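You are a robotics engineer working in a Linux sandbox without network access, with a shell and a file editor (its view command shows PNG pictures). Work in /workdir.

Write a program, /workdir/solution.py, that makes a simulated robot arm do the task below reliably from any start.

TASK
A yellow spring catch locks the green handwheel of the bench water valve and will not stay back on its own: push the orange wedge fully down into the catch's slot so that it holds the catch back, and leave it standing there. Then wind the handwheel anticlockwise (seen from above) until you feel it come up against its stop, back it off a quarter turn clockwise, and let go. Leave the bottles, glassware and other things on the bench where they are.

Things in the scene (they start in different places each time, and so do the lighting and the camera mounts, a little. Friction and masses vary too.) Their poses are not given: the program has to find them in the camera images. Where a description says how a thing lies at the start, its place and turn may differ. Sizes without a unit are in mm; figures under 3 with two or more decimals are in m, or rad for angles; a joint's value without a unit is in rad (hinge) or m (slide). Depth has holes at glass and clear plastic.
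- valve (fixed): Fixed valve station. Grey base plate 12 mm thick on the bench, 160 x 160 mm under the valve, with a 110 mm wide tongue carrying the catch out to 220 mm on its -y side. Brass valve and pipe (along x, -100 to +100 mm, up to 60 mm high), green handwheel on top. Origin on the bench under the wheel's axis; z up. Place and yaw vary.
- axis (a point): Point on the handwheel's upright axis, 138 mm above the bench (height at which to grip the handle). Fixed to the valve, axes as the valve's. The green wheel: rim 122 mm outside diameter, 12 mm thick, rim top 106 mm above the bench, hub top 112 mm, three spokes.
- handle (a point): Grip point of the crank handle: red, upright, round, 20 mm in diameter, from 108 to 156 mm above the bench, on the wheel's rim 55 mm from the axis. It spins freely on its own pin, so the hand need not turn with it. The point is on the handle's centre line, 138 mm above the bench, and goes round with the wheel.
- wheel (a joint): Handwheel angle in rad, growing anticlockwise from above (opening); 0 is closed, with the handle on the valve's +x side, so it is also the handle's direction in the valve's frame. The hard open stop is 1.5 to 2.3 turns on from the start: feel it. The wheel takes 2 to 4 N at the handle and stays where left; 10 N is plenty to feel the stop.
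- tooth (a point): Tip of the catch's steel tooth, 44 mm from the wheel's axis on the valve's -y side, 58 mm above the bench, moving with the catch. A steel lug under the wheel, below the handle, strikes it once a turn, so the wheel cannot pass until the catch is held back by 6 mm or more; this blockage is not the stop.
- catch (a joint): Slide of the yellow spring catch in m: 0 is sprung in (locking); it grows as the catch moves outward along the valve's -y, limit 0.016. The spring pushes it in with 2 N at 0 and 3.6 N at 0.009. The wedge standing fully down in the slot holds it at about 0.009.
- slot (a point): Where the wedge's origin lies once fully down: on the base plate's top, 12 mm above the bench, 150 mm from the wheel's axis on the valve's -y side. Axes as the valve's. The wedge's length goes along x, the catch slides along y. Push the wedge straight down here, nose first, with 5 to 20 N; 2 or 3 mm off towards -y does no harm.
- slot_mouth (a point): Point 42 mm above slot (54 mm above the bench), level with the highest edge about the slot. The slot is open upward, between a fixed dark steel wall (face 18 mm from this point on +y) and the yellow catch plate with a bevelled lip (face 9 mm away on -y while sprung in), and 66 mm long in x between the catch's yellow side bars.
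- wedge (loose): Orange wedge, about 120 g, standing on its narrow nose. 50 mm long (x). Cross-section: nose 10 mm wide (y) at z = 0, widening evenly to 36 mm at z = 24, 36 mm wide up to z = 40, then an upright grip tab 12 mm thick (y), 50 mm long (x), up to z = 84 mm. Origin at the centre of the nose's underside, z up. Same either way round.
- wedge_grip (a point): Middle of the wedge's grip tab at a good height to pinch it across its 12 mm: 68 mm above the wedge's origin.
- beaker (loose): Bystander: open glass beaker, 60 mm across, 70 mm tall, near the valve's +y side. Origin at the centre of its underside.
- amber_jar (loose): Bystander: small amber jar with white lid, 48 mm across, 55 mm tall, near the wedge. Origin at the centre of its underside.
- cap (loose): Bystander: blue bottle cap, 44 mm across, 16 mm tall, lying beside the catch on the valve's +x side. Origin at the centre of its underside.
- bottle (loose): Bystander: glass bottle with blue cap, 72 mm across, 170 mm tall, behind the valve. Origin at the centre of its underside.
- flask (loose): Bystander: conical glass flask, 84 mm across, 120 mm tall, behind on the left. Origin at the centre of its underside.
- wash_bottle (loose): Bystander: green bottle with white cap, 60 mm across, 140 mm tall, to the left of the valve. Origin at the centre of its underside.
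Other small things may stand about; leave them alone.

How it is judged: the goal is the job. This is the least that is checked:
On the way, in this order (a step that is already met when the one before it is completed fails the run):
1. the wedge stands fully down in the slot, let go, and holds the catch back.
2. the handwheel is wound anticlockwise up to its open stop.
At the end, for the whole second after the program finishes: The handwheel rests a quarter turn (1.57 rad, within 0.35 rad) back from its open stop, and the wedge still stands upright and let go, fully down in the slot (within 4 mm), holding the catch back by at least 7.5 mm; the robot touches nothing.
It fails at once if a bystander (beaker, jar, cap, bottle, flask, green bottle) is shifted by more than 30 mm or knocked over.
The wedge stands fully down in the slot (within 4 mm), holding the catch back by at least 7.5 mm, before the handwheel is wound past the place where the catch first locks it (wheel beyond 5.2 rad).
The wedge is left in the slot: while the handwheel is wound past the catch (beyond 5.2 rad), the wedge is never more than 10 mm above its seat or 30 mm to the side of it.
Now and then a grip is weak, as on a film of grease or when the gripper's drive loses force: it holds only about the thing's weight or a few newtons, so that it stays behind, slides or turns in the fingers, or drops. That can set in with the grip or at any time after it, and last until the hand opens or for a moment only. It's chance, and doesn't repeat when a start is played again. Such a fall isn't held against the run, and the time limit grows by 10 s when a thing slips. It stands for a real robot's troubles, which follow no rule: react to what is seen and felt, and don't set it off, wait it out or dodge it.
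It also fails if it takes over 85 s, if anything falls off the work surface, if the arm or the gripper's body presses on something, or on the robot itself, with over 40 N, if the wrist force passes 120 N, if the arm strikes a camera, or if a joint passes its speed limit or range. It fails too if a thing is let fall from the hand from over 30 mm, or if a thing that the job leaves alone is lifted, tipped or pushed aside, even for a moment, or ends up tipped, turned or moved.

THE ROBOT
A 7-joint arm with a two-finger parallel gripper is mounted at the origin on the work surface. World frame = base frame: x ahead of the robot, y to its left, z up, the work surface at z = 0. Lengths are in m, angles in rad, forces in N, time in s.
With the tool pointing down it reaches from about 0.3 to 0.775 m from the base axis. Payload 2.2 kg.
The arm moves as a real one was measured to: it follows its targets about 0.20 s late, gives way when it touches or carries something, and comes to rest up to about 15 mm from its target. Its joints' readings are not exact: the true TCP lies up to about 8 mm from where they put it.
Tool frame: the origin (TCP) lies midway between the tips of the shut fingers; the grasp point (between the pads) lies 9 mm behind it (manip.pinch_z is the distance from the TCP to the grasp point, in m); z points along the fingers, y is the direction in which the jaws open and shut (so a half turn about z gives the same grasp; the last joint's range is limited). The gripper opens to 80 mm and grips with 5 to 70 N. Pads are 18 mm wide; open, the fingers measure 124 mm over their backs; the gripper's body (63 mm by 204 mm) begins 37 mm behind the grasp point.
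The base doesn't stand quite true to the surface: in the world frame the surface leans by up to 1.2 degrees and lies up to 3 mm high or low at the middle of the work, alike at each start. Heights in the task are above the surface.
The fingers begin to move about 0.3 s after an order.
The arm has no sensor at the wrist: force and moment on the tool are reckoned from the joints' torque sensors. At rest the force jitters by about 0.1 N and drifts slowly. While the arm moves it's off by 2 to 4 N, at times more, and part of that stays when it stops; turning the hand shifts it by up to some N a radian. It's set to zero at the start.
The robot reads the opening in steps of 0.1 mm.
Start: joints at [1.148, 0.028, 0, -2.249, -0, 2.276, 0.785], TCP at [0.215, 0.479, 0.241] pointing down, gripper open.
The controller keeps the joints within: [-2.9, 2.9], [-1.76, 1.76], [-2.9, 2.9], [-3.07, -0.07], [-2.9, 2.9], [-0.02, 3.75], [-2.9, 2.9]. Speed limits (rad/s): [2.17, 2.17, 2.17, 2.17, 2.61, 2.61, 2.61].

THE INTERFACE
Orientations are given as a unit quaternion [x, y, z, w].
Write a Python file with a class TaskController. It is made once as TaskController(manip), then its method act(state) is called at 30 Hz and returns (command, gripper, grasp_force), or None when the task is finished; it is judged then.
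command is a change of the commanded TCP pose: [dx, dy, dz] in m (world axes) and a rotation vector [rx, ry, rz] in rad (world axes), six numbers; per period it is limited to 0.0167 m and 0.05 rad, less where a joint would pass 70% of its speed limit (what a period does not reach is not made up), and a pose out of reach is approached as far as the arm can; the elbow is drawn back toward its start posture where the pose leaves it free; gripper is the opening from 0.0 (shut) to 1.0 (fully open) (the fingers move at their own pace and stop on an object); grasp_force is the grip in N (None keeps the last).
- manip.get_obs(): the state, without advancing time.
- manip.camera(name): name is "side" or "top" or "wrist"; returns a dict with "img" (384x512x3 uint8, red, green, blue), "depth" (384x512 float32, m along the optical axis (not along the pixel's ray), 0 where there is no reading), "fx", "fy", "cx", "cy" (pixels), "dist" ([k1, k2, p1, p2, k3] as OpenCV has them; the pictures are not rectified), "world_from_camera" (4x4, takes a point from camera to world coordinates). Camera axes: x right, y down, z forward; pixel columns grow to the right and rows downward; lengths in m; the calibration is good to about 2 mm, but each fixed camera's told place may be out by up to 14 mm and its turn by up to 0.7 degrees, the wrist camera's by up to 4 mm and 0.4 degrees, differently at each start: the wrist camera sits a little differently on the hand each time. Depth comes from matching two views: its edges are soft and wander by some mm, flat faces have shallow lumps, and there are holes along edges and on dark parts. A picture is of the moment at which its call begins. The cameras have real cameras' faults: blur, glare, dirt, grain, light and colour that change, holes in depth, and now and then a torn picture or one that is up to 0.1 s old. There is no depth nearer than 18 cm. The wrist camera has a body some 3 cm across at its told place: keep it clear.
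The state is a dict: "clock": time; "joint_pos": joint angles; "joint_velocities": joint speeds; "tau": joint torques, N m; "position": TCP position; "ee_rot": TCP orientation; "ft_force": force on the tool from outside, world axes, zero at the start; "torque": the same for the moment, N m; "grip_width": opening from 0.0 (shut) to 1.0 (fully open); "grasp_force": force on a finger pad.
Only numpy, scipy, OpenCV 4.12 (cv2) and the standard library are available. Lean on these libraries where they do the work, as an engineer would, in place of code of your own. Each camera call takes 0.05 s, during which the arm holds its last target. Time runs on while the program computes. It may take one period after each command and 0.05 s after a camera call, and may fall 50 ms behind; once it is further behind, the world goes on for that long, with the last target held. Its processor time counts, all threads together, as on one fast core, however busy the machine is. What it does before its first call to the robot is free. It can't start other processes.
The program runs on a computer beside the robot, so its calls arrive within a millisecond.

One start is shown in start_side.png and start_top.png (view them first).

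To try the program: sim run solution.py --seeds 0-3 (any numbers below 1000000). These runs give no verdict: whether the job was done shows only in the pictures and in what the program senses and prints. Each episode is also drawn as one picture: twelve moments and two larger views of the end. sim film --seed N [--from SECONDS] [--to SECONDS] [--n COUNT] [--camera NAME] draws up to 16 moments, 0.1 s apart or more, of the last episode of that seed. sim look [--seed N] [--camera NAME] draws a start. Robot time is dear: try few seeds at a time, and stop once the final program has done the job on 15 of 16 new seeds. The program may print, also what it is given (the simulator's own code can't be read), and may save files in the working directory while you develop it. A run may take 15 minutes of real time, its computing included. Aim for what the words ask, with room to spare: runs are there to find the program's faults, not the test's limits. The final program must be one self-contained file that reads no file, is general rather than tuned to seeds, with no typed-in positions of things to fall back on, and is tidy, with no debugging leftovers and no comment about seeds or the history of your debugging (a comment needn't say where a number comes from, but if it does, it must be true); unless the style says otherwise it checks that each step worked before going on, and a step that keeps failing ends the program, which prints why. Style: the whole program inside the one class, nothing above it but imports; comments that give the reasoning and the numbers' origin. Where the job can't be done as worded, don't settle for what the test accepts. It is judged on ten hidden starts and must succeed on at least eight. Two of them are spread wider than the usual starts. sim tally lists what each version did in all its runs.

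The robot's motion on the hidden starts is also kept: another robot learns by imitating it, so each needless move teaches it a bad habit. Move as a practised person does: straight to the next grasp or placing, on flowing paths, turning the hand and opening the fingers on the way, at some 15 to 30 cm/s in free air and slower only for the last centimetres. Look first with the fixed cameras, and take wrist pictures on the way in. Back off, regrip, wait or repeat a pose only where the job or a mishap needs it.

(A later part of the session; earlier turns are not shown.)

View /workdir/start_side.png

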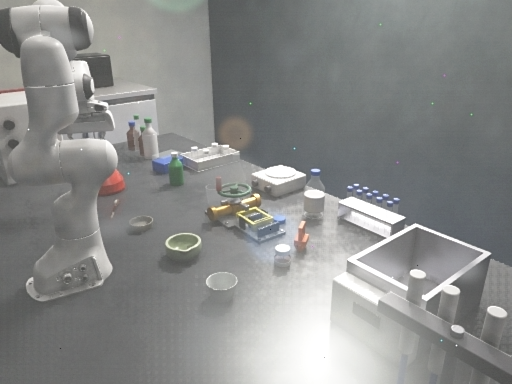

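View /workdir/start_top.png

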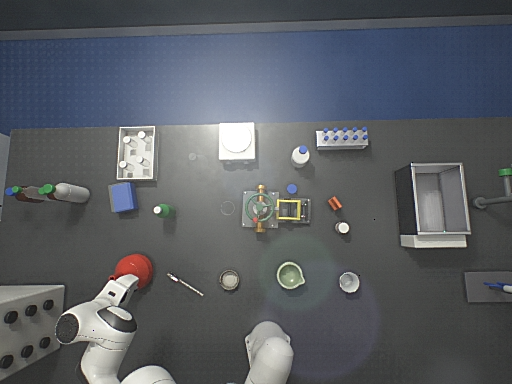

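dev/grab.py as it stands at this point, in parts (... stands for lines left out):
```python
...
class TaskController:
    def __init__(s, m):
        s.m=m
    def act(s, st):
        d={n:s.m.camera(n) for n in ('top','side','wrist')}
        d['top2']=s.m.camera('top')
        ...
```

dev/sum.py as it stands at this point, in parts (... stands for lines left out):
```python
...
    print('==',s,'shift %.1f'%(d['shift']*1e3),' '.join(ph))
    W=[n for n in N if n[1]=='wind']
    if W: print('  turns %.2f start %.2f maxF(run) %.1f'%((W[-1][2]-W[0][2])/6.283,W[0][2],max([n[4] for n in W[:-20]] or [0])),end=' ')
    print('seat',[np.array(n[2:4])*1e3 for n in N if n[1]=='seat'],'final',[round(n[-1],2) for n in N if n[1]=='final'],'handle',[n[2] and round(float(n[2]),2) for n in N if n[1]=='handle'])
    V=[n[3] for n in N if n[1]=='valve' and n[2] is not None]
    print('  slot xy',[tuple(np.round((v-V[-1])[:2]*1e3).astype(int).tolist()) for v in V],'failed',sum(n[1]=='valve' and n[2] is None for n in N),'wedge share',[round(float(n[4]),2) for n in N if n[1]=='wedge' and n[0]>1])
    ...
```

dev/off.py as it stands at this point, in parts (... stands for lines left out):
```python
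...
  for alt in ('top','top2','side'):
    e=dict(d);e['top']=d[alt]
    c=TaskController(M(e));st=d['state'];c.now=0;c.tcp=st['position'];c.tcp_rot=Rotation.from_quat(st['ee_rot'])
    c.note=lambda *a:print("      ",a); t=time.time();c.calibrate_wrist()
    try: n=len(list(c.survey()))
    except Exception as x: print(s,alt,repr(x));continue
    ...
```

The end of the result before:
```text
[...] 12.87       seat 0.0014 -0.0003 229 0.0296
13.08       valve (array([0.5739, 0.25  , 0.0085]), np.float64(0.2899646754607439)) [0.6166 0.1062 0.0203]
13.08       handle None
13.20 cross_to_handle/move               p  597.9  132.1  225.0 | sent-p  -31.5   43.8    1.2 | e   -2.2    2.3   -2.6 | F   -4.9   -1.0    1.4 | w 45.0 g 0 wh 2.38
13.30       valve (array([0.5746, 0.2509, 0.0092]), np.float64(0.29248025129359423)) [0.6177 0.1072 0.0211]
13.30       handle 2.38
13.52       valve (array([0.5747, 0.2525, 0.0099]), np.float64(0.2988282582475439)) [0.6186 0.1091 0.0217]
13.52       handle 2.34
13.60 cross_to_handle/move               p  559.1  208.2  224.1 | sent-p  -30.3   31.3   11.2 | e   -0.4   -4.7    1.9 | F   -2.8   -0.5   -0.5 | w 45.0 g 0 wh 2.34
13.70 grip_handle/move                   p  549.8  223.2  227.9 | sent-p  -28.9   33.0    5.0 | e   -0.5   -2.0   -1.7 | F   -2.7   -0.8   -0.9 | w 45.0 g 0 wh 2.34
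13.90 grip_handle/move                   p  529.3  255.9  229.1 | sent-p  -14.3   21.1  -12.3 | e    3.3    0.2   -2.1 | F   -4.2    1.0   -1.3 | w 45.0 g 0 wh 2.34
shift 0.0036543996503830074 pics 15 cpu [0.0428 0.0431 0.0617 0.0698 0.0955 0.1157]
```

```bash
cd /workdir; cat > solution.py <<'E'
from collections import deque
from itertools import product
from types import SimpleNamespace

import cv2
import numpy as np
from scipy.optimize import least_squares
from scipy.spatial.transform import Rotation


class TaskController:
    """Wedges the valve's catch back, winds the wheel to its stop and backs it off a quarter turn.

    The job is one generator, `job`, that moves a reference pose and yields once per period;
    `act` makes the arm follow that reference. Units are m, rad, N and s. Sizes are from the
    task's description unless a comment says otherwise.
    """

    class Mishap(Exception):
        """A step went wrong in a way that another try may mend."""

    class GiveUp(Exception):
        """The job cannot be finished."""

    UP = np.array([0.0, 0.0, 1.0])
    TRIES = 5

    # The arm. Its links (a, d, quarter turns of alpha) are a Franka Panda's modified DH table,
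    # which reproduces the TCP readings with the TCP 219.2 mm out from the last joint.
    LINKS = [(0, 0.333, 0), (0, 0, -1), (0, 0.316, 1), (0.0825, 0, 1),
             (-0.0825, 0.384, -1), (0, 0, 1), (0.088, 0, 1)]
    TOOL_LENGTH = 0.2192
    JOINT_LOW = np.array([-2.9, -1.76, -2.9, -3.07, -2.9, -0.02, -2.9])
    JOINT_HIGH = np.array([2.9, 1.76, 2.9, -0.07, 2.9, 3.75, 2.9])
    JOINT_SPEED = np.array([2.17, 2.17, 2.17, 2.17, 2.61, 2.61, 2.61])
    # Fitted to a recorded free motion: the common delay, and each joint's lag on top of it.
    LAG = 0.21
    EXTRA_LAG = np.array([0.0, 0.10, 0.0, 0.09, 0.05, 0.15, 0.03])
    PERIOD = 1 / 30
    MAX_STEP, MAX_TURN = 0.0166, 0.049      # just under the limits for one period
    ACCEL, TURN_RATE, TURN_ACCEL = 0.7, 1.2, 3.0    # chosen for unhurried, flowing motion
    STROKE = 0.080
    GRIP_FORCE = 50.0

    # The valve, in its own frame.
    CRANK = 0.055
    HANDLE_HEIGHT = 0.138
    HANDLE_WIDTH = 0.020
    SLOT = np.array([0.0, -0.150, 0.012])
    CATCH_TRAVEL = 0.009
    # Footprints (centre x, y, half sizes x, y) of the parts whose tops are about 50 mm high,
    # measured in wrist depth pictures: the catch's four bars; the wall and the two guides.
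    CATCH_BARS = np.array([[0, -75, 41, 4], [0, -165, 41, 6],
                           [37, -120, 4, 50], [-37, -120, 4, 50]]) / 1000
    FIXED_BARS = np.array([[0, -125, 25, 7], [45, -115, 4, 15], [-45, -115, 4, 15]]) / 1000

    # The wedge, in its own frame.
    WEDGE_LENGTH = 0.050
    WEDGE_HEIGHT = 0.084
    WEDGE_MIDDLE = np.array([0.0, 0.0, 0.040])
    WEDGE_CORNERS = np.array([(x * 25, y * half, z) for x, y in product((-1, 1), repeat=2)
                              for half, z in ((5, 0), (18, 24), (18, 40), (6, 84))]) / 1000
    TAB_WIDTH = 0.012
    TAB_GRIP = 0.070        # 2 mm above the suggested place, for more room over the wheel's rim

    # From this height of the TCP the wrist camera is the 18 cm from the handle that depth needs.
    LOOKOUT = 0.22
    MAP_CELL = 0.005

    def __init__(self, manip):
        self.manip = manip
        self.steps = self.job()
        self.state = None
        self.rays = {}
        self.camera_shift = 0.0
        self.pictured_at = -np.inf
        self.bench = np.zeros(3)        # the bench is z = bench . (x, y, 1)
        self.opening = self.STROKE
        self.velocity, self.spin = np.zeros(3), np.zeros(3)
        self.trim = np.zeros(6)
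        self.trimmed = np.ones(6)       # 1 for each axis on which the arm's error is corrected
        self.history = deque(maxlen=30)
        self.stop = None                # the wheel's angle at its stop, once felt

    # ---------------------------------------------------------------- the job

    def job(self):
        self.calibrate_wrist()
        yield from self.survey()
        self.start_angle = self.wheel
        yield from self.with_retries(self.wedge_catch)
        yield from self.with_retries(self.open_valve)
        print(f"Done: the stop came after {(self.stop - self.start_angle) / (2 * np.pi):.2f} turns, "
              f"and the wheel rests {self.stop - self.wheel:.2f} rad back from it.")

    def with_retries(self, step):
        for attempt in range(self.TRIES):
            try:
                return (yield from step(again=attempt > 0))
            except self.Mishap as mishap:
                reason = mishap
                print(f"At {self.now:.1f} s: {reason}.")
                yield from self.withdraw()
        raise self.GiveUp(f"{step.__name__} failed {self.TRIES} times; the last time {reason}")

    def wedge_catch(self, again):
        """Put the wedge in the slot. After a mishap, start from wherever it is now."""
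        if again:
            view = yield from self.look_for_wedge()
            for _ in range(3):
                if self.wedge_in_slot() or self.wedge_rot.apply(self.UP)[2] > np.cos(0.15):
                    break
                yield from self.right_wedge(view)
                view = yield from self.look_for_wedge()
        if again and self.wedge_in_slot():
            yield from self.regrip_in_slot()
        else:
            yield from self.pick_wedge()
            yield from self.carry_wedge()
        yield from self.press_wedge()
        yield from self.cross_to_handle()

    def open_valve(self, again):
        """Wind to the stop and back. After a mishap, carry on from where the wheel is now."""
        if again:
            yield from self.look_at_wheel()
        if self.stop is None or abs(self.stop - self.wheel - np.pi / 2) > 0.15:
            yield from self.grip_handle()
            if self.stop is None:
                yield from self.wind_to_stop()
            yield from self.turn_to(self.stop - np.pi / 2)
            yield from self.let_go()
            yield from self.look_at_wheel()
        if abs(self.stop - self.wheel - np.pi / 2) > 0.15:
            raise self.Mishap(f"the wheel is seen {self.stop - self.wheel:.2f} rad back from its stop")

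    # ---------------------------------------------------------------- following the reference

    def act(self, state):
        first = self.state is None
        self.dt = self.PERIOD if first else min(state["clock"] - self.now, 0.1)
        self.state, self.now = state, state["clock"]
        self.joints = np.array(state["joint_pos"])
        self.tcp, self.tcp_rot = np.array(state["position"]), Rotation.from_quat(state["ee_rot"])
        self.width = state["grip_width"] * self.STROKE
        if first:
            self.posture = self.joints
            self.ref, self.ref_rot = self.tcp, self.tcp_rot
            self.sent, self.sent_rot = self.tcp, self.tcp_rot
        try:
            next(self.steps)
        except StopIteration:
            return None
        except self.GiveUp as reason:
            print(f"Giving up: {reason}.")
            return None
        return self.command(), self.opening / self.STROKE, self.GRIP_FORCE

    def command(self):
        """The step of the arm's target that makes the hand follow the reference one lag late.

        The slower joints are led by their extra lag, which keeps straight paths straight. What
        friction leaves is corrected by feedback, except on axes where the hand is to give way.
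        """
        self.history.append((self.now, self.ref, self.ref_rot))
        times, points, rots = zip(*self.history)
        then = self.now - self.LAG
        due = [np.interp(then, times, axis) for axis in np.transpose(points)]
        due_rot = rots[np.argmin(abs(np.array(times) - then))]
        self.error = np.r_[due - self.tcp, (due_rot * self.tcp_rot.inv()).as_rotvec()]
        error = self.trimmed * self.error
        bound = np.repeat([0.02, 0.04], 3)
        self.trim = np.clip(self.trim + np.repeat([3.0, 1.5], 3) * error * self.dt, -bound, bound)

        jacobian = self.kinematics(self.joints)[2]
        inverse = np.linalg.pinv(jacobian)
        lead = jacobian @ (self.EXTRA_LAG * (inverse @ np.r_[self.velocity, self.spin]))
        offset = lead + self.trim + np.repeat([0.5, 0.0], 3) * error
        target_rot = Rotation.from_rotvec(offset[3:]) * self.ref_rot
        step = np.r_[self.limited(self.ref + offset[:3] - self.sent, self.MAX_STEP),
                     self.limited((target_rot * self.sent_rot.inv()).as_rotvec(), self.MAX_TURN)]
        # Stay under 70% of the joints' speeds, where the controller would drop part of the step.
        step /= max(1.0, np.max(abs(inverse @ step) / (0.62 * self.JOINT_SPEED * self.PERIOD)))
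        self.sent = self.sent + step[:3]
        self.sent_rot = Rotation.from_rotvec(step[3:]) * self.sent_rot
        return step

    def kinematics(self, joints):
        """The TCP's place, its orientation, the Jacobian and the joints' places."""
        frame, frames = np.eye(4), []
        for (a, d, quarters), angle in zip(self.LINKS, joints):
            c, s, ca, sa = np.cos(angle), np.sin(angle), 1 - abs(quarters), quarters
            frame = frame @ [[c, -s, 0, a], [s * ca, c * ca, -sa, -sa * d],
                             [s * sa, c * sa, ca, ca * d], [0, 0, 0, 1]]
            frames.append(frame)
        axes, places = np.array(frames)[:, :3, 2], np.array(frames)[:, :3, 3]
        tcp = places[-1] + self.TOOL_LENGTH * axes[-1]
        rot = Rotation.from_matrix(frame[:3, :3]) * Rotation.from_rotvec([0, 0, -np.pi / 4])
        return tcp, rot, np.r_[np.cross(axes, tcp - places).T, axes.T], places

    @staticmethod
    def limited(vector, length):
        return vector * min(1.0, length / max(np.linalg.norm(vector), 1e-12))

    @staticmethod
    def wrapped(angle, period=2 * np.pi):
        return (angle + period / 2) % period - period / 2

    def steer(self, point, rot, speed, end_speed=0.0):
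        """Advance the reference one period towards a pose, with limited acceleration."""
        gap = point - self.ref
        distance = np.linalg.norm(gap)
        # Swing round the base where the straight way would fold the arm too tightly.
        share = -(self.ref[:2] @ gap[:2]) / max(gap[:2] @ gap[:2], 1e-12)
        nearest = self.ref + share * gap
        radius = np.linalg.norm(nearest[:2])
        if 0.1 < share < 0.9 and radius < 0.34:
            gap = nearest * (0.34 / radius, 0.34 / radius, 1) - self.ref
        # Braking at 70% of the limit leaves some acceleration for steering.
        speed = min(speed, np.sqrt(end_speed ** 2 + 1.4 * self.ACCEL * distance), end_speed + 10 * distance)
        wanted = gap / max(np.linalg.norm(gap), 1e-9) * speed
        self.velocity = self.velocity + self.limited(wanted - self.velocity, self.ACCEL * self.dt)
        self.ref = self.ref + self.velocity * self.dt

        turn = (rot * self.ref_rot.inv()).as_rotvec()
        rate = min(self.TURN_RATE, np.sqrt(1.4 * self.TURN_ACCEL * np.linalg.norm(turn)))
        wanted = self.limited(8 * turn, rate)
        self.spin = self.spin + self.limited(wanted - self.spin, self.TURN_ACCEL * self.dt)
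        self.ref_rot = Rotation.from_rotvec(self.spin * self.dt) * self.ref_rot

    def move(self, goal, speed, corner=0.0, end_speed=0.0, watch=None):
        """Head for goal(), a pose that watch() may refine on the way.

        With a corner, the move ends that far before the goal and the next one rounds it off.
        """
        while True:
            if watch:
                watch()
            point, rot = goal()
            distance = np.linalg.norm(point - self.ref)
            angle = (rot * self.ref_rot.inv()).magnitude()
            if distance < max(corner, 0.002) and angle < (0.3 if corner else 0.02):
                return
            # A long turn on a short way sets the pace, so that both end together.
            pace = max(distance * self.TURN_RATE / max(angle, 1e-6), 0.03)
            self.steer(point, rot, min(speed, pace), end_speed if distance > corner else 0.0)
            yield

    def hold(self, until, timeout, goal=None, watch=None):
        """Stay at goal(), or in place, until a condition holds. Returns whether it came to."""
        here = (self.ref, self.ref_rot)
        deadline = self.now + timeout
        while not until():
            if self.now > deadline:
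                return False
            if watch:
                watch()
            self.steer(*(goal() if goal else here), 0.1)
            yield
        return True

    def arrive(self, goal):
        """Go the last centimetres slowly, and wait for the hand to be there too."""
        yield from self.move(goal, 0.08)
        yield from self.hold(lambda: np.linalg.norm(self.tcp - goal()[0]) < 0.005, 1.0, goal)

    def hand_down(self, yaw):
        """The hand square to the bench, with its camera on the side to which yaw points."""
        return self.level(yaw) * Rotation.from_euler("x", np.pi)

    def relax(self):
        """Bring the target back to where the hand is, so that it stops pressing."""
        self.ref = self.tcp
        self.velocity, self.spin = np.zeros(3), np.zeros(3)
        self.trim[:3] = 0
        self.history.clear()

    def close_on(self, thickness, goal):
        """Shut the fingers, and check that they press on something of the right thickness."""
        for _ in range(2):
            self.opening = 0.0
            yield from self.hold(lambda: self.width < thickness - 0.005 or (
                self.width < thickness + 0.004 and self.state["grasp_force"] > 15), 1.4, goal)
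            self.check_grip(thickness)
            if self.state["grasp_force"] > 15:
                return
            self.opening = thickness + 0.015        # it feels weak: take hold afresh
            yield from self.hold(lambda: self.width > thickness + 0.008, 1.0, goal)
        raise self.Mishap("the fingers do not grip firmly")

    def check_grip(self, thickness):
        if abs(self.width - thickness) > 0.005:
            raise self.Mishap(f"the grip is lost: the fingers are {self.width * 1000:.0f} mm apart "
                              f"instead of {thickness * 1000:.0f} mm")

    def let_go(self):
        """Stop pressing, and open the fingers until they are clear of what they held."""
        self.trimmed[:] = 0
        self.relax()
        self.opening = np.clip(self.width + 0.025, 0.05, self.STROKE)
        clear = min(self.width + 0.008, self.opening - 0.002)
        yield from self.hold(lambda: self.width > clear, 1.5)
        self.trimmed[:] = 1

    def withdraw(self):
        """After a mishap: get the hand free and up to where its camera can see."""
        if self.opening == 0 and self.width > 0.008 and self.state["grasp_force"] > 0.5:
            yield from self.let_go()
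        self.trimmed[:] = 1
        if self.tcp[2] < self.on_bench(self.tcp, 0.17)[2]:
            above = (self.on_bench(self.tcp, self.LOOKOUT), self.ref_rot)
            yield from self.move(lambda: above, 0.2, corner=0.04, end_speed=0.1)
        self.opening = 0.05

    # ---------------------------------------------------------------- pictures

    def level(self, yaw):
        """The orientation of a thing that stands on the bench."""
        return Rotation.from_rotvec([self.bench[1], -self.bench[0], 0]) * Rotation.from_euler("z", yaw)

    def on_bench(self, point, height=0.0):
        return np.array([point[0], point[1], self.bench @ (point[0], point[1], 1) + height])

    @staticmethod
    def yaw_of(rot):
        x = rot.apply([1, 0, 0])
        return np.arctan2(x[1], x[0])

    @staticmethod
    def apart(points, point):
        """Distances in plan."""
        return np.linalg.norm((points - point)[..., :2], axis=-1)

    @staticmethod
    def thinned(points, count):
        return points[np.linspace(0, len(points) - 1, min(count, len(points))).astype(int)]

    @staticmethod
    def rays_of(shot, pixels):
        matrix = np.array([[shot["fx"], 0, shot["cx"]], [0, shot["fy"], shot["cy"]], [0, 0, 1]])
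        xy = cv2.undistortPoints(np.float32(pixels)[:, None], matrix, np.asarray(shot["dist"], float))
        return np.c_[xy[:, 0], np.ones(len(xy))]

    def picture(self, name):
        """A view: points in the world, with heights and colours. None if it shows no bench."""
        shot = self.manip.camera(name)
        self.pictured_at = self.now
        wrist = name == "wrist"
        stride = 2 if wrist else 1      # at close range, every other pixel is plenty
        if name not in self.rays:
            v, u = np.mgrid[0:shot["depth"].shape[0]:stride, 0:shot["depth"].shape[1]:stride]
            self.rays[name] = self.rays_of(shot, np.c_[u.ravel(), v.ravel()])
        pose = shot["world_from_camera"]
        eye = pose[:3, 3] + wrist * self.camera_shift * self.tcp_rot.apply([0, 1, 0])
        rays = self.rays[name] @ pose[:3, :3].T
        depth = shot["depth"][::stride, ::stride]
        points = eye + rays * depth.reshape(-1, 1)
        reach = np.hypot(points[:, 0], points[:, 1])
        keep = (depth.ravel() > 0) & (points[:, 0] > 0.1) & (reach > 0.25) & (reach < 0.88)
        colours = cv2.GaussianBlur(shot["img"], (3, 3), 1.0 if wrist else 0.6)[::stride, ::stride]
        points, colours = points[keep], colours.reshape(-1, 3)[keep].astype(float)

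        # Fit the bench anew in each picture: heights above it are free of most calibration errors.
        basis = np.c_[points[:, :2], np.ones(len(points))]
        heights = points[:, 2] - basis @ self.bench
        low = np.flatnonzero(abs(heights) < 0.04)[::7]
        if len(low) < 200:
            return None
        # Close up, the valve's base plate can fill half the picture, hence the lower quartile.
        plane = self.bench + (0, 0, np.percentile(heights[low], 25 if wrist else 50))
        for band in (0.005, 0.003, 0.002) if wrist else (0.02, 0.012, 0.01):
            flat = low[abs(points[low, 2] - basis[low] @ plane) < band]
            plane = np.linalg.lstsq(basis[flat], points[flat, 2], rcond=None)[0]
        grey = np.median(colours[flat], axis=0) + 10    # the bench gives the white balance
        # Glass shows only as wide holes in the depth.
        holes = rays[cv2.erode(np.uint8(depth == 0), np.ones((4, 4))).ravel() > 0]
        return SimpleNamespace(
            points=points, heights=points[:, 2] - basis @ plane, plane=plane,
            colours=colours * grey.mean() / grey, bleached=colours[:, 0] > 245,
            holes=eye - holes * (eye[2] - 0.05) / np.minimum(holes[:, 2:], -0.01),
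            altitude=eye[2] - plane @ (eye[0], eye[1], 1), wrist=wrist,
            noise=0.002 if wrist else 0.005)            # scatter of the points about flat faces

    def wrist_view(self):
        """A wrist view, unless a picture was taken a moment ago: each one halts the target."""
        return self.picture("wrist") if self.now - self.pictured_at >= 0.2 else None

    def calibrate_wrist(self):
        """Find the wrist camera's sideways mounting error from the open fingers.

        They are too near for depth, so they show as two holes, and the middle of the gap
        between them must lie in the tool's plane y = 0.
        """
        shot = self.manip.camera("wrist")
        pose = shot["world_from_camera"]
        tcp = pose[:3, :3].T @ (self.tcp - pose[:3, 3])
        u, v = (tcp[:2] / tcp[2] * (shot["fx"], shot["fy"]) + (shot["cx"], shot["cy"])).astype(int)
        holes = cv2.medianBlur(np.uint8(shot["depth"] == 0), 5)[v - 10:v + 25]
        middles = [(np.flatnonzero(row[:u])[-1] + u + np.flatnonzero(row[u:])[0]) / 2
                   for row in holes if row[:u].any() and row[u:].any()]
        if middles:
            seen = pose[:3, :3] @ self.rays_of(shot, [(np.median(middles), v)])[0] * tcp[2] + pose[:3, 3]
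            shift = -self.tcp_rot.inv().apply(seen - self.tcp)[1]
            if abs(shift) < 0.006:      # more than the mount can be out means a bad picture
                self.camera_shift = shift

    def agree(self, sightings, view, origin, yaw):
        """Add a sighting. Returns the median of the last three, which outvotes a late picture."""
        sightings.append(np.r_[origin, yaw, view.plane[:2], view.plane @ (origin[0], origin[1], 1)])
        best = np.median(sightings[-3:], axis=0) if len(sightings) > 2 else sightings[-1]
        self.bench = np.r_[best[4:6], best[6] - best[4:6] @ best[:2]]
        return best[:3], best[3]

    def survey(self):
        """Find the valve, the handle and the wedge in the fixed cameras."""
        for name in ("top", "top", "top", "side", "top", "side"):
            view = self.picture(name)
            yield
            if view is None:
                continue
            self.bench = view.plane
            valve = self.find_valve(view)
            angle = valve and self.handle_angle(view, *valve)
            if angle is None:
                continue
            self.valve, self.valve_yaw = valve
            # Patches of other things can pass for orange, so all that stands at a blob's place,
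            # whatever its colour, has to have the wedge's height and shape.
            fits = []
            for blob in self.orange_blobs(view)[:6]:
                near = (view.heights > 0.018) & (self.apart(view.points, blob.mean(0)) < 0.045)
                if near.sum() >= 15 and abs(view.heights[near].max() - self.WEDGE_HEIGHT) < 0.025:
                    fits.append(self.fit_standing_wedge(view, view.points[near], np.arange(4) * np.pi / 4))
            best = max(fits, key=lambda fit: fit.share, default=None)
            if best and best.share > 0.6:
                self.wheel, self.wedge, self.wedge_rot = angle, best.origin, best.rot
                self.overview, self.wedge_start = view, best.origin
                return
        raise self.GiveUp("the fixed cameras do not show the valve, its handle and the wedge")

    # ---------------------------------------------------------------- seeing the valve

    def at_valve(self, local):
        return self.valve + self.level(self.valve_yaw).apply(local)

    def in_valve(self, points):
        return self.level(self.valve_yaw).inv().apply(points - self.valve)

    def valve_misfit(self, xy, on_rim, catch):
        """Distance in plan from points in the valve's frame to the rim or to the bars."""
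        bars = np.r_[self.CATCH_BARS - (0, catch, 0, 0), self.FIXED_BARS]
        # The outlines are drawn 1.5 mm in, so that both edges of each part pull on the fit.
        to_bars = (abs(xy[..., None, :] - bars[:, :2]) - bars[:, 2:] + 0.0015).max(-1).min(-1)
        to_rim = abs(np.linalg.norm(xy, axis=-1) - self.CRANK) - 0.0045
        return np.maximum(np.where(on_rim, to_rim, to_bars), 0)

    @staticmethod
    def turned_back(xy, angle):
        return xy @ [[np.cos(angle), -np.sin(angle)], [np.sin(angle), np.cos(angle)]]

    def fit_valve(self, view, origin, yaw, search, catch=0.0):
        """Refine the valve's place and yaw in a view. Returns (origin, yaw), or None."""
        rot = self.level(yaw)
        local = rot.inv().apply(view.points - origin)
        x, y, height = local[:, 0], local[:, 1], view.heights
        rim = (abs(height - 0.103) < 0.006 + view.noise) & (abs(np.hypot(x, y) - self.CRANK) < 0.008 + search)
        rim &= view.altitude > 0.285    # from lower down, only scraps of it have depth
        bars = ((abs(height - 0.049) < 0.003 + view.noise)
                & (abs(x) < 0.05 + search) & (y < -0.065) & (y > -0.185 - search))
        if catch:                       # leave out the wedge's shoulders
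            bars &= (abs(x) > 0.03) | (abs(y - self.SLOT[1]) > 0.019)
        if bars.sum() < (400 if view.wrist else 40):
            return None
        chosen = np.r_[self.thinned(np.flatnonzero(bars), 400), self.thinned(np.flatnonzero(rim), 200)]
        xy, on_rim = local[chosen, :2], rim[chosen]

        # The bars are narrow, so a coarse search has to come before the least squares.
        steps = np.arange(-search, search + 1e-6, 0.004)
        shifts = np.array(list(product(steps, steps)))
        cost = np.minimum(self.valve_misfit(xy[::8] - shifts[:, None], on_rim[::8], catch), 0.006).sum(1)
        pivot = xy.mean(0)              # turning about the points' middle keeps yaw and place apart

        def misfit(p):
            return self.valve_misfit(self.turned_back(xy - pivot - p[:2], p[2]) + pivot, on_rim, catch)

        options = dict(loss="cauchy", f_scale=view.noise, x_scale=(0.005, 0.005, 0.08), ftol=1e-4, max_nfev=20)
        fit = least_squares(misfit, np.r_[shifts[cost.argmin()], 0], **options)
        close = fit.fun < 0.002 + view.noise
        if close.mean() < 0.7:
            return None
        xy, on_rim = xy[close], on_rim[close]       # once more, without spokes and stray points
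        dx, dy, turn = least_squares(misfit, fit.x, **options).x
        pivot = np.r_[pivot, 0]
        origin = origin + rot.apply(pivot + (dx, dy, 0)) - self.level(yaw + turn).apply(pivot)
        origin[2] = view.plane @ (origin[0], origin[1], 1)
        return origin, yaw + turn

    def find_valve(self, view):
        """Search a whole view for the wheel's rim, then round it for the catch."""
        cell = 0.004
        rim = view.points[abs(view.heights - 0.103) < 0.012, :2]
        counts, xs, ys = np.histogram2d(*rim.T, bins=(np.arange(0.1, 0.9, cell), np.arange(-0.9, 0.9, cell)))
        radius = np.hypot(*np.mgrid[-22:23, -22:23]) * cell
        # The ring must be clear outside, or any flat top of that height would do as well.
        ring = 1.0 * (abs(radius - self.CRANK) < 0.007) - 1.0 * (abs(radius - 0.078) < 0.008)
        score = cv2.filter2D(np.float32(counts > 0), -1, ring, borderType=cv2.BORDER_CONSTANT)
        i, j = np.unravel_index(score.argmax(), score.shape)
        origin = self.on_bench((xs[i] + cell / 2, ys[j] + cell / 2))

        near = (abs(view.heights - 0.048) < 0.012) & (abs(self.apart(view.points, origin) - 0.14) < 0.05)
        xy = (view.points[near] - origin)[:, :2]
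        yaw = max(np.arange(-np.pi, np.pi, 0.03),
                  key=lambda a: np.sum(self.valve_misfit(self.turned_back(xy, a), False, 0.0) < 0.004))
        return self.fit_valve(view, origin, yaw, 0.008)

    def handle_angle(self, view, origin, yaw):
        """The handle's direction in the valve's frame: it is all that stands above the hub."""
        near = ((abs(view.heights - 0.14) < 0.023 - view.noise)
                & (abs(self.apart(view.points, origin) - self.CRANK) < 0.018))
        if near.sum() < (25 if view.wrist else 4):
            return None
        xy = self.level(yaw).inv().apply(self.thinned(view.points[near], 150) - origin)[:, :2]
        angles = np.arange(0, 2 * np.pi, 0.01)
        centres = self.CRANK * np.c_[np.cos(angles), np.sin(angles)]
        # Points on its side count as much as those on its top, as long as they are within it.
        outside = self.apart(xy, centres[:, None]) - self.HANDLE_WIDTH / 2 + 0.002
        return angles[np.clip(outside, 0, 0.006).sum(1).argmin()]

    def sight_wheel(self, view):
        """The valve's pose in a wrist view, and whether the view gave the wheel's angle too.

        The pose is not kept: the one seen from lower down, over the slot, is the truer one for
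        the arm at the handle's height. The angle does not depend on where the camera was.
        """
        fit = self.fit_valve(view, self.valve, self.valve_yaw, 0.02, self.CATCH_TRAVEL)
        angle = fit and self.handle_angle(view, *fit)
        if angle is not None:
            self.wheel += self.wrapped(angle - self.wheel)
        return fit, angle is not None

    def wedge_seated(self, view, origin, yaw):
        """Whether the tab's top is where it is with the wedge upright on its seat, in which
        place the wedge cannot but hold the catch back. None if the view does not tell."""
        local = self.level(yaw).inv().apply(view.points - origin) - self.SLOT
        tab = local[(np.hypot(local[:, 0], local[:, 1]) < 0.045) & (local[:, 2] > 0.06)]
        if len(tab) < 80:
            return None
        _, y, z = np.median(tab[tab[:, 2] > np.percentile(tab[:, 2], 90) - 0.003], axis=0)
        return bool(abs(y) < 0.005 and abs(z - self.WEDGE_HEIGHT) < 0.002)

    # ---------------------------------------------------------------- seeing the wedge

    def orange_blobs(self, view):
        """Clusters of orange points that are no wider than the wedge, the fullest first."""
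        red, green, blue = view.colours.T
        # Green's place between blue and red tells orange from red (near 0) and yellow (near 1).
        # It rises where red has hit the top of its range.
        hue = (green - blue) / np.maximum(red - blue, 1)
        orange = (red - blue > 0.17 * red + 8) & (hue > 0.12) & (hue < np.where(view.bleached, 0.78, 0.58))
        points = view.points[orange & (view.heights > 0.004) & (view.heights < 0.14)]
        if len(points):                 # the brass pipe is much the same colour
            points = points[(abs(self.in_valve(points)[:, :2]) > (0.115, 0.035)).any(1)]
        if not len(points):
            return []
        cells = ((points[:, :2] - points[:, :2].min(0)) / 0.01).astype(int)
        grid = np.zeros(cells.max(0) + 1, np.uint8)
        grid[tuple(cells.T)] = 1
        count, labels = cv2.connectedComponents(grid)
        blobs = [points[labels[tuple(cells.T)] == k] for k in range(1, count)]
        return sorted((b for b in blobs if len(b) >= 15 and np.ptp(b[:, :2], axis=0).max() < 0.14),
                      key=len, reverse=True)

    def wedge_misfit(self, local):
        """Signed distance, near enough, from points in the wedge's frame to its surface."""
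        x, y, z = abs(local[:, 0]), abs(local[:, 1]), local[:, 2]
        taper = ((y - 0.005) * 24 - z * 13) / np.hypot(24, 13)      # 13 mm wider over 24 mm
        body = np.maximum.reduce([-z, z - 0.040, y - 0.018, taper])
        tab = np.maximum.reduce([0.020 - z, z - self.WEDGE_HEIGHT, y - self.TAB_WIDTH / 2])
        return np.maximum(np.minimum(body, tab), x - self.WEDGE_LENGTH / 2)

    def fit_wedge(self, points, origin, rot, noise, axes):
        """Refine the wedge's pose along and about the given ones of its own six axes."""
        middle = self.WEDGE_MIDDLE
        local = rot.inv().apply(self.thinned(points, 300) - origin) - middle

        def change(p):
            full = np.zeros(6)
            full[axes] = p
            return full[:3], Rotation.from_rotvec(full[3:])

        def misfit(p):
            shift, turn = change(p)
            return self.wedge_misfit((local - shift) @ turn.as_matrix() + middle)

        fit = least_squares(misfit, np.zeros(len(axes)), loss="soft_l1", f_scale=noise / 2,
                            x_scale=np.repeat([0.01, 0.3], 3)[axes], ftol=1e-3, max_nfev=25)
        shift, turn = change(fit.x)
        return SimpleNamespace(origin=origin + rot.apply(middle + shift - turn.apply(middle)),
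                               rot=rot * turn, share=np.mean(abs(fit.fun) < noise), cost=fit.cost)

    def fit_standing_wedge(self, view, points, yaws, height=0.0):
        """The best fit to points of a wedge that stands upright at this height over the bench."""
        x, y = np.median(points[:, :2], axis=0)
        origin = np.array([x, y, view.plane @ (x, y, 1) + height])
        return min((self.fit_wedge(points, origin, self.level(yaw), view.noise, [0, 1, 5]) for yaw in yaws),
                   key=lambda fit: fit.cost)

    def fit_fallen_wedge(self, view, points):
        """The best fit to points of a wedge in any pose, tried from upright, side and end."""
        fits = []
        for lie, yaw in product(((0, 0, 0), (np.pi / 2, 0, 0), (0, np.pi / 2, 0)), np.arange(8) * np.pi / 4):
            rot = self.level(yaw) * Rotation.from_rotvec(lie)
            origin = points.mean(0) - rot.apply(self.WEDGE_MIDDLE)
            origin[2] = np.percentile(points[:, 2], 97) - rot.apply(self.WEDGE_CORNERS)[:, 2].max()
            fit = self.fit_wedge(points, origin, rot, view.noise, list(range(6)))
            corners = fit.origin + fit.rot.apply(self.WEDGE_CORNERS)
            if np.min(corners[:, 2] - corners[:, :2] @ view.plane[:2] - view.plane[2]) > -0.005:
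                fits.append(fit)
        return min(fits, key=lambda fit: fit.cost, default=None)

    def wedge_in_slot(self):
        """Whether the wedge's nose is in the slot, however far down."""
        x, y, z = self.in_valve(self.wedge) - self.SLOT
        axes = (self.level(self.valve_yaw).inv() * self.wedge_rot).as_matrix()
        return abs(x) < 0.015 and abs(y) < 0.022 and z < 0.036 and abs(axes[0, 0]) > 0.95 and axes[2, 2] > 0.8

    # ---------------------------------------------------------------- placing the wedge

    def grip_offset(self):
        """How far along the tab to grip, so that the gripper's body misses the handle.

        With the wedge seated the body is lower than the handle's top, 63 mm thick, and
        reaches to 48 mm from the wheel's axis.
        """
        x, y = self.CRANK * np.cos(self.wheel), self.CRANK * np.sin(self.wheel)
        room = 0.016 ** 2 - max(y + 0.048, 0) ** 2      # the handle's radius and 6 mm to spare
        if room <= 0:
            return 0.0
        # Up to 13 mm, the pads are still wholly on the tab.
        return -np.sign(x) * np.clip(0.0315 + np.sqrt(room) - abs(x), 0, 0.013)

    def tab_pose(self, yaw, above):
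        grip = [self.grip_offset(), 0, self.TAB_GRIP - self.manip.pinch_z + above]
        return self.wedge + self.level(yaw).apply(grip), self.hand_down(yaw)

    def pinch_tab(self, goal):
        yield from self.arrive(goal)
        yield from self.close_on(self.TAB_WIDTH, goal)
        # The pads centre the tab sideways; along it and in height it stays as it was met.
        self.held = self.tcp_rot.inv().apply(self.wedge - self.tcp) * (1, 0, 1)

    def pick_wedge(self):
        """Come down on the standing wedge, looking at it on the way, and pinch its tab."""
        # Of the two ways round, take the one that leaves the smaller turn to the slot.
        yaw = self.valve_yaw + self.wrapped(self.yaw_of(self.wedge_rot) - self.valve_yaw, np.pi)
        height = self.wedge[2] - self.on_bench(self.wedge)[2]
        sightings = []

        def watch():
            nonlocal yaw
            # From lower down, the wedge is too near for depth.
            in_sight = self.apart(self.tcp, self.wedge) < 0.07 and self.tcp[2] - self.wedge[2] > 0.135
            view = in_sight and self.wrist_view()
            if not view:
                return
            # By shape alone, for bright light bleaches its top. The tab is higher than the jar.
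            tab = (abs(view.heights - height - 0.078) < 0.012) & (self.apart(view.points, self.wedge) < 0.06)
            middle = view.points[tab].mean(0) if tab.sum() > 30 else self.wedge
            points = view.points[(view.heights > height + 0.02) & (self.apart(view.points, middle) < 0.036)]
            if len(points) < 100:
                return
            fit = self.fit_standing_wedge(view, points, [yaw] if sightings else [yaw - 0.4, yaw + 0.4], height)
            if fit.share > 0.75:
                seen_yaw = yaw + self.wrapped(self.yaw_of(fit.rot) - yaw, np.pi)
                self.wedge, yaw = self.agree(sightings, view, fit.origin, seen_yaw)

        self.opening = 0.05
        yield from self.move(lambda: self.tab_pose(yaw, 0.16), 0.3, corner=0.05, end_speed=0.1, watch=watch)
        yield from self.move(lambda: self.tab_pose(yaw, 0.085), 0.15, corner=0.02, end_speed=0.12, watch=watch)
        if not (yield from self.hold(lambda: sightings, 1.0, lambda: self.tab_pose(yaw, 0.11), watch)):
            raise self.Mishap("the wrist camera does not show the wedge standing where it was")
        yield from self.move(lambda: self.tab_pose(yaw, 0.02), 0.15, corner=0.01, end_speed=0.08, watch=watch)
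        yield from self.pinch_tab(lambda: self.tab_pose(yaw, 0.0))

    def slot_pose(self, above):
        """The hand's pose with the wedge's nose this far above its seat."""
        rot = self.hand_down(self.valve_yaw)
        # Err a little towards the catch, which yields, rather than the wall, which does not.
        return self.at_valve(self.SLOT + (0, -0.0005, above)) - rot.apply(self.held), rot

    def carry_wedge(self):
        """Lift the wedge over the jar and the catch, and bring its nose to the slot's mouth."""
        sightings = []

        def watch():
            # If it falls, this is where to look for it.
            self.wedge = self.tcp + self.tcp_rot.apply(self.held)
            self.check_grip(self.TAB_WIDTH)
            slot = self.at_valve(self.SLOT)
            view = self.apart(self.tcp, slot) < 0.09 and self.tcp[2] - slot[2] > 0.122 and self.wrist_view()
            fit = view and self.fit_valve(view, self.valve, self.valve_yaw, 0.016 if sightings else 0.04)
            if fit:
                self.valve, self.valve_yaw = self.agree(sightings, view, *fit)

        # The nose travels about 100 mm up. That clears the 55 mm of jar and catch even if the
        # tab slides to the fingertips, and lets the camera see the catch in depth.
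        lifted = (self.ref + 0.095 * self.UP, self.ref_rot)
        yield from self.move(lambda: lifted, 0.2, corner=0.045, end_speed=0.15, watch=watch)
        yield from self.move(lambda: self.slot_pose(0.09), 0.25, corner=0.015, end_speed=0.04, watch=watch)
        if not (yield from self.hold(lambda: sightings, 3.0, lambda: self.slot_pose(0.1), watch)):
            raise self.GiveUp("the wrist camera does not show the catch")
        yield from self.move(lambda: self.slot_pose(0.054), 0.08, corner=0.006, end_speed=0.05, watch=watch)

    def press_wedge(self):
        """Push straight down until the wedge is felt to bottom out, then let go."""
        seat, rot = self.slot_pose(0.0)
        unloaded = self.state["ft_force"][2]
        heights = deque(maxlen=6)
        start = self.now
        while self.now < start + 5.0:
            self.wedge = self.tcp + self.tcp_rot.apply(self.held)
            self.check_grip(self.TAB_WIDTH)
            x, y, above = rot.inv().apply(seat - self.tcp)
            push = self.state["ft_force"][2] - unloaded
            heights.append(above)
            # Going on below the seat means that the pads slide down the tab; 13 mm below it,
            # the gripper's body would meet the wheel's rim.
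            if push > 11 and len(heights) == 6 and np.ptp(heights) < 0.0006 or above < -0.007:
                break
            # Ease off as the push nears 15 N, well within the 5 to 20 N that are asked for.
            speed = np.clip(0.004 * (15 - push), -0.02, 0.055 if self.ref[2] - seat[2] > 0.005 else 0.025)
            # The mouth is 42 mm above the seat and leaves the nose 8 mm of play along the
            # slot and 4 mm towards the catch: wait over it until the nose is in line.
            if 0.045 < above < 0.06 and (abs(x) > 0.005 or abs(y) > 0.003) and self.now < start + 1.5:
                speed = 0.0
            self.trimmed[1:] = above > 0.03         # further down, the slot guides the hand
            self.steer(np.r_[seat[:2], self.ref[2] - speed / 10], rot, 0.06)
            yield
        yield from self.let_go()

    def cross_to_handle(self):
        """Rise from the wedge and swing over the handle, checking the wedge's seat on the way."""
        verdicts = []

        def watch():
            view = self.tcp[2] - self.valve[2] > 0.165 and self.wrist_view()
            fit = view and self.sight_wheel(view)[0]
            verdict = self.wedge_seated(view, *fit) if fit else None
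            if verdict is not None:
                verdicts.append(verdict)
            if verdicts == [False, False]:
                raise self.Mishap("the wedge is not fully down in the slot")

        risen = (self.on_bench(self.ref, self.LOOKOUT), self.ref_rot)
        yield from self.move(lambda: risen, 0.25, corner=0.06, end_speed=0.15)
        yield from self.move(lambda: self.handle_pose(0.09), 0.2, corner=0.025, end_speed=0.05, watch=watch)
        lookout = (self.at_valve([0, -0.1, self.LOOKOUT]), self.ref_rot)
        if not (yield from self.hold(lambda: any(verdicts), 2.0, lambda: lookout, watch)):
            raise self.Mishap("the wedge is not seen in the slot")

    # ---------------------------------------------------------------- a wedge that has slipped

    def look_for_wedge(self):
        """Find the wedge in whatever pose it has come to rest. Returns the view that shows it."""
        place = self.wedge
        for fixed in ("side", "top", "side", None):
            lookout = (self.on_bench(place, self.LOOKOUT + 0.02), self.hand_down(self.valve_yaw))
            yield from self.move(lambda: lookout, 0.25)
            last = None
            for _ in range(4):
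                yield from self.hold(lambda: False, 0.25)
                view = self.picture("wrist")
                blobs = self.orange_blobs(view) if view else []
                if not blobs or len(blobs[0]) < 100:
                    continue
                middle = blobs[0].mean(0)
                if self.apart(middle, lookout[0]) > 0.05:   # the fingers may hide part of it
                    break
                if last is not None and np.linalg.norm(middle - last) < 0.004:
                    fit = self.fit_fallen_wedge(view, blobs[0])
                    if fit and fit.share > 0.65:
                        self.bench, self.wedge, self.wedge_rot = view.plane, fit.origin, fit.rot
                        return view
                last = middle
            if fixed and not (blobs and len(blobs[0]) >= 100):
                view = self.picture(fixed)
                blobs = self.orange_blobs(view) if view else []
            if blobs:
                place = min((blob.mean(0) for blob in blobs[:3] if 2 * len(blob) > len(blobs[0])),
                            key=lambda point: self.apart(point, self.wedge))
        raise self.GiveUp("the wedge cannot be found")

    def regrip_in_slot(self):
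        """Pinch a wedge that sits high in the slot. If it leans, the pads bring it upright."""
        x, _, _ = self.in_valve(self.wedge + self.wedge_rot.apply(self.WEDGE_MIDDLE))
        self.wedge = self.at_valve([x, self.SLOT[1], self.in_valve(self.wedge)[2]])
        self.opening = 0.07
        yield from self.move(lambda: self.tab_pose(self.valve_yaw, 0.08), 0.2, corner=0.02, end_speed=0.1)
        yield from self.move(lambda: self.tab_pose(self.valve_yaw, 0.03), 0.15, corner=0.01, end_speed=0.08)
        yield from self.pinch_tab(lambda: self.tab_pose(self.valve_yaw, 0.0))

    def map_cells(self, points):
        """Cells of the obstacle map, which covers 1 m ahead of the base and 1 m to each side."""
        cells = ((points[:, :2] + (0, 1)) / self.MAP_CELL).astype(int)
        return tuple(np.clip(cells, 0, (1 / self.MAP_CELL - 1, 2 / self.MAP_CELL - 1)).astype(int).T)

    def map_obstacles(self, view):
        """Heights of all but the wedge: near it from the wrist view, elsewhere from the survey."""
        def layer(points, heights, margin):
            grid = np.zeros((round(1 / self.MAP_CELL), round(2 / self.MAP_CELL)), np.float32)
            np.maximum.at(grid, self.map_cells(points), heights)
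            return cv2.dilate(grid, cv2.getStructuringElement(cv2.MORPH_ELLIPSE, (2 * margin + 1,) * 2))

        other = self.wedge_misfit(self.wedge_rot.inv().apply(view.points - self.wedge)) > 0.009
        near = other & (view.heights > 0.006) & (view.heights < 0.18)
        old = self.overview
        far = ((old.heights > 0.022) & (self.apart(old.points, self.wedge_start) > 0.05)
               & (self.apart(old.points, self.wedge) > 0.12))
        # Glass is taken to be as tall as the bottle. The margins allow for each camera's errors.
        glass = old.holes[self.apart(old.holes, self.wedge) > 0.12]
        self.obstacles = np.maximum.reduce([layer(view.points[near], view.heights[near], 1),
                                            layer(old.points[far], old.heights[far], 4), layer(glass, 0.17, 4)])

    def clear(self, points, margin):
        heights = points[:, 2] - points[:, :2] @ self.bench[:2] - self.bench[2]
        return np.all(heights > self.obstacles[self.map_cells(points)] + margin)

    def hand_clear(self, point, rot, opening):
        """Whether fingers, body and camera are clear at a pose, and on the last 4 cm to it."""
        def box(*ranges):
            axes = [np.linspace(low, high, int((high - low) / 0.012) + 2) for low, high in ranges]
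            return np.stack(np.meshgrid(*axes), -1).reshape(-1, 3)

        # The fingers' taper is estimated; the camera is where its pictures say, 3 cm across.
        finger = np.r_[box((-0.009, 0.009), (0, 0.012), (-0.02, 0)),
                       box((-0.011, 0.011), (0, 0.022), (-0.046, -0.02))] + (0, opening / 2, 0)
        bulk = np.r_[box((-0.032, 0.032), (-0.102, 0.102), (-0.13, -0.046)),
                     box((0.03, 0.095), (-0.025, 0.012), (-0.11, -0.074))]
        return all(self.clear(point + rot.apply(part - (0, 0, back)), margin)
                   for part, margin in ((np.r_[finger, finger * (1, -1, 1)], 0.002), (bulk, 0.008))
                   for back in (0, 0.04))

    def joints_at(self, joints, point, rot):
        """The joints after a move to a pose, roughly as the controller will take them there.

        None if one of them nears its limit or the wrist ends up too close to something.
        """
        start, start_rot = self.kinematics(joints)[:2]
        turn = (rot * start_rot.inv()).as_rotvec()
        for share in np.r_[np.linspace(0.1, 1, 10), 1, 1]:
            at, at_rot, jacobian, places = self.kinematics(joints)
            error = np.r_[start + share * (point - start) - at,
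                          (Rotation.from_rotvec(share * turn) * start_rot * at_rot.inv()).as_rotvec()]
            pull = 0.15 * (self.posture - joints)
            joints = joints + pull + np.linalg.pinv(jacobian) @ (error - jacobian @ pull)
            if np.any(joints < self.JOINT_LOW + 0.15) or np.any(joints > self.JOINT_HIGH - 0.15):
                return None
        # The wrist's housings are taken as balls of 65 mm radius round its joints and flange.
        wrist = np.r_[places[5:], [(places[6] + point) / 2]]
        ball = 0.065 * np.array([(0, 0, -1), (0.7, 0, -0.7), (-0.7, 0, -0.7), (0, 0.7, -0.7), (0, -0.7, -0.7),
                                 (1, 0, 0), (-1, 0, 0), (0, 1, 0), (0, -1, 0)])
        reached = np.linalg.norm(error[:3]) < 0.01 and joints[3] < -0.9     # elbow still bent
        return joints if reached and self.clear((wrist[:, None] + ball).reshape(-1, 3), 0.0) else None

    def grasps(self, origin, rot, shares):
        """Feasible grasps of a lying wedge, with the jaws on the axis about which it must turn.

        The hand leans towards the tab by a share of that turn, so that with the wedge stood
        up it leans the other way by the rest.
        """
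        up = rot.inv().apply(self.UP)
        on_side = abs(up[1]) > abs(up[0])
        jaw = np.array([1.0, 0, 0] if on_side else [0, 1.0, 0])
        width = self.WEDGE_LENGTH if on_side else self.TAB_WIDTH
        opening = width + 0.018
        up = up - jaw * (up @ jaw)
        up /= np.linalg.norm(up)
        turn = Rotation.align_vectors([self.UP], [up])[0].as_rotvec()
        for share, along, side in product(shares, (0.042, 0.068) if on_side else (0.068,), (1, -1)):
            z = -Rotation.from_rotvec(share * turn).apply(up)
            hand = Rotation.from_matrix(np.c_[np.cross(side * jaw, z), side * jaw, z])
            tcp = along * self.UP + 0.002 * up + self.manip.pinch_z * z
            pose = (origin + rot.apply(tcp), rot * hand)
            joints = self.joints_at(self.joints, *pose) if self.hand_clear(*pose, opening) else None
            if joints is not None:
                yield SimpleNamespace(pose=pose, tcp=tcp, hand=hand, joints=joints, width=width, opening=opening)

    def plan_righting(self):
        """A grasp and a pose in which to set the lying wedge down.

        That is upright if there is room to take it with a leaning hand. If not, it is taken
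        from above and laid down where there is.
        """
        middle = self.wedge + self.wedge_rot.apply(self.WEDGE_MIDDLE)
        disc = np.array([(x, y, 0) for x, y in product(np.linspace(-0.07, 0.07, 15), repeat=2)
                         if np.hypot(x, y) < 0.072])
        spots = [self.on_bench(middle + (x, y, 0)) for x, y in product(np.linspace(-0.24, 0.24, 13), repeat=2)]
        # Bare bench within easy reach, with nothing near that the hand could meet at the next pick.
        spots = sorted((s for s in spots if 0.4 < np.hypot(*s[:2]) < 0.66 and self.clear(s + disc, -0.005)
                        and self.clear(s + 1.9 * disc, -0.08)), key=lambda s: self.apart(s, middle))[:12]
        turns = [self.level(yaw) for yaw in np.arange(12) * np.pi / 6]
        lean = (self.level(0).inv() * self.wedge_rot).inv().apply(self.UP)
        flat = np.round(lean * (1, 1, 0) / np.linalg.norm(lean[:2]))
        laid = Rotation.align_vectors([self.UP], [flat])[0]
        for shares, lie in (((0.5, 0.38, 0.28), None), ((0.0, 0.15, -0.2), laid)):
            for grasp in self.grasps(self.wedge, self.wedge_rot, shares):
                rots = sorted((turn if lie is None else turn * lie for turn in turns),
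                              key=lambda rot: (rot * self.wedge_rot.inv()).magnitude())
                for spot, rot in product(spots, rots[:7]):
                    origin = spot - rot.apply(self.WEDGE_MIDDLE)
                    corners = origin + rot.apply(self.WEDGE_CORNERS)
                    origin[2] -= min(corner[2] - self.on_bench(corner)[2] for corner in corners)
                    pose = (origin + rot.apply(grasp.tcp), rot * grasp.hand)
                    if (self.hand_clear(*pose, self.STROKE) and self.joints_at(grasp.joints, *pose) is not None
                            and (lie is None or next(self.grasps(origin, rot, (0.5,)), None))):
                        return grasp, pose
        raise self.GiveUp("the wedge has fallen where the hand has no room to stand it up")

    def right_wedge(self, view):
        """Take the lying wedge, turn it in the air and set it down."""
        self.map_obstacles(view)
        grasp, place = self.plan_righting()

        def short_of(pose, back, up=0.0):
            return lambda: (pose[0] - pose[1].apply([0, 0, back]) + up * self.UP, pose[1])

        def watch():
            self.wedge = self.tcp
            self.check_grip(grasp.width)

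        self.opening = grasp.opening
        yield from self.move(short_of(grasp.pose, 0.04, 0.13), 0.25, corner=0.02, end_speed=0.08)
        yield from self.move(short_of(grasp.pose, 0.04), 0.15, corner=0.008, end_speed=0.04)
        yield from self.arrive(short_of(grasp.pose, 0.0))
        yield from self.close_on(grasp.width, short_of(grasp.pose, 0.0))
        yield from self.move(short_of(grasp.pose, 0.0, 0.14), 0.2, corner=0.03, end_speed=0.1, watch=watch)
        yield from self.move(short_of(place, 0.0, 0.12), 0.2, corner=0.015, end_speed=0.05, watch=watch)
        yield from self.move(short_of(place, 0.0, 0.02), 0.15, watch=watch)
        yield from self.hold(lambda: np.linalg.norm(self.tcp - self.ref) < 0.004, 1.0, watch=watch)
        # Lower it until the bench is felt, so that it does not drop and topple again.
        unloaded, deadline = self.state["ft_force"][2], self.now + 3.0
        self.trimmed[2] = 0
        while self.state["ft_force"][2] - unloaded < 6 and self.now < deadline:
            watch()
            self.steer(place[0] - 0.025 * self.UP, place[1], 0.025)
            yield
        yield from self.let_go()
        yield from self.move(short_of(place, 0.06), 0.1, corner=0.01, end_speed=0.08)
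        yield from self.move(short_of(place, 0.06, 0.12), 0.2, corner=0.03, end_speed=0.1)
        self.opening = 0.05

    # ---------------------------------------------------------------- the wheel

    def on_crank(self, angle):
        """The handle's place relative to the wheel's axis."""
        return self.level(self.valve_yaw).apply([self.CRANK * np.cos(angle), self.CRANK * np.sin(angle), 0])

    def handle_pose(self, above):
        axis = self.at_valve([0, 0, self.HANDLE_HEIGHT - self.manip.pinch_z + above])
        return axis + self.on_crank(self.wheel), self.hand_down(self.valve_yaw)

    def look_at_wheel(self):
        """Rise clear of the handle and read the wheel's angle."""
        seen = []

        def watch():
            view = not seen and self.tcp[2] - self.valve[2] > self.LOOKOUT - 0.012 and self.wrist_view()
            if view and self.sight_wheel(view)[1]:
                seen.append(view)

        above = (self.on_bench(self.ref, self.LOOKOUT + 0.005), self.ref_rot)
        yield from self.move(lambda: above, 0.2, watch=watch)
        # Failing that, try from higher up, with both wheel and catch in the middle of the picture.
        for pose, timeout in ((above, 0.8), ((self.at_valve([-0.02, -0.05, 0.26]), self.ref_rot), 2.5)):
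            if (yield from self.hold(lambda: seen, timeout, lambda: pose, watch)):
                return
        raise self.Mishap("the wrist camera does not show the handle")

    def grip_handle(self):
        """Come straight down round the handle and take hold of it."""
        self.opening = 0.05
        yield from self.move(lambda: self.handle_pose(0.075), 0.2, corner=0.04, end_speed=0.08)
        yield from self.move(lambda: self.handle_pose(0.035), 0.13, corner=0.012, end_speed=0.08)
        yield from self.arrive(lambda: self.handle_pose(0.0))
        self.unloaded = np.array(self.state["ft_force"])
        self.trimmed[:] = 0             # from here on, the crank guides the hand
        yield from self.close_on(self.HANDLE_WIDTH, lambda: self.handle_pose(0.0))
        # The hand will circle as the handle does, whatever small offset lies between them.
        self.hub = self.tcp - self.on_crank(self.wheel)
        self.lead, self.rate = self.wheel, 0.0
        self.relax()

    def crank(self, rate):
        """One period of winding. Follows the wheel's angle and returns the force against it."""
        self.check_grip(self.HANDLE_WIDTH)
        x, y, _ = self.level(self.valve_yaw).inv().apply(self.tcp - self.hub)
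        self.wheel += self.wrapped(np.arctan2(y, x) - self.wheel)
        self.rate += np.clip(rate - self.rate, -12 * self.dt, 12 * self.dt)
        self.lead += self.rate * self.dt
        self.ref = self.hub + self.on_crank(self.lead)
        self.velocity = self.rate * self.on_crank(self.lead + np.pi / 2)
        return (self.unloaded - self.state["ft_force"]) @ self.on_crank(self.wheel + np.pi / 2) / self.CRANK

    def wind_to_stop(self):
        """Wind anticlockwise until the wheel stands still against a firm push."""
        earliest, latest = self.start_angle + 2 * np.pi * np.array([1.5, 2.3])
        angles = deque([self.wheel - 1] * 7, maxlen=7)
        force = 0.0
        while True:
            # 15 cm/s at the handle while the stop cannot come yet, and 8 cm/s while it can.
            rate = 2.8 if self.lead < earliest - 0.2 else 1.5
            # Free winding reads as up to 8 N. Past 10 N with the wheel not following, push no harder.
            pushing = force > 10 and angles[-1] - angles[-3] < 0.04
            force = self.crank(0.0 if pushing else rate)
            angles.append(self.wheel)
            # A hand that trails its target by a whole radian is pushing hard, whatever it reads.
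            if (force > 10 or self.lead - self.wheel > 1.0) and np.ptp(angles) < 0.02:
                break
            if self.wheel > latest + np.pi:
                raise self.GiveUp("the wheel turns on past where its stop should be")
            yield
        if self.wheel < earliest - np.pi / 2:
            raise self.Mishap("the wheel is blocked well before its stop")
        self.stop = self.wheel

    def turn_to(self, target):
        """Turn the wheel to an angle, slowing to a creep because the hand trails its target."""
        way = np.sign(target - self.wheel)
        self.lead, self.rate = self.wheel, 0.0
        deadline = self.now + 4.0
        while way * (target - self.wheel) > 0.05:
            if self.now > deadline:
                raise self.Mishap("the wheel does not turn back")
            self.crank(way * np.clip(5 * way * (target - self.lead) + 0.7, 0.4, 2.6))
            yield
E
python3 - <<'E'
h=open('/workdir/dev/harness.txt').read()
h=h.replace("s.note('wedge', r[0], r[1].as_euler('ZYX'), r[2], len(p))","s.note('wedge', r.origin, r.rot.as_euler('ZYX'), r.share, len(p))")
h=h.replace("    def act(s, st):","""    def crank(s, rate):
        f = super().crank(rate); s.note('wind' if s.stop is None else 'back', s.wheel, s.lead, f); return f
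    def wedge_seated(s, view, origin, yaw):
        r = super().wedge_seated(view, origin, yaw)
        local = s.level(yaw).inv().apply(view.points - origin) - s.SLOT
        tab = local[(np.hypot(local[:, 0], local[:, 1]) < 0.045) & (local[:, 2] > 0.06)]
        if r is not None:
            x, y, z = np.median(tab[tab[:, 2] > np.percentile(tab[:, 2], 90) - 0.003], axis=0); s.note('seat', y, z - .084, x, r)
        return r
    def act(s, st):""").replace("return '/'.join(n[1:])","return '/'.join(x for x in n[1:] if x not in ('with_retries','wedge_catch','open_valve'))").replace("err=s.error.copy()","err=getattr(s,'error',np.zeros(6)).copy()")
open('/workdir/dev/harness.txt','w').write(h)
s=open('/workdir/dev/sum.py').read().replace("np.array(n[2:4])*1e3","(np.array(n[2:5])*1e3).round(1).tolist()").replace(",'final',[round(n[-1],2) for n in N if n[1]=='final']","")
open('/workdir/dev/sum.py','w').write(s)
E
sed -i 's/c.note=lambda \*a:print("      ",a); //' dev/off.py; python3 dev/off.py | grep -v side; dev/go.sh 5-8; python3 dev/sum.py 5 6 7 8;  python3 dev/show.py 5 6 2.5 14| grep -v '       ' | cut -c1-175
```

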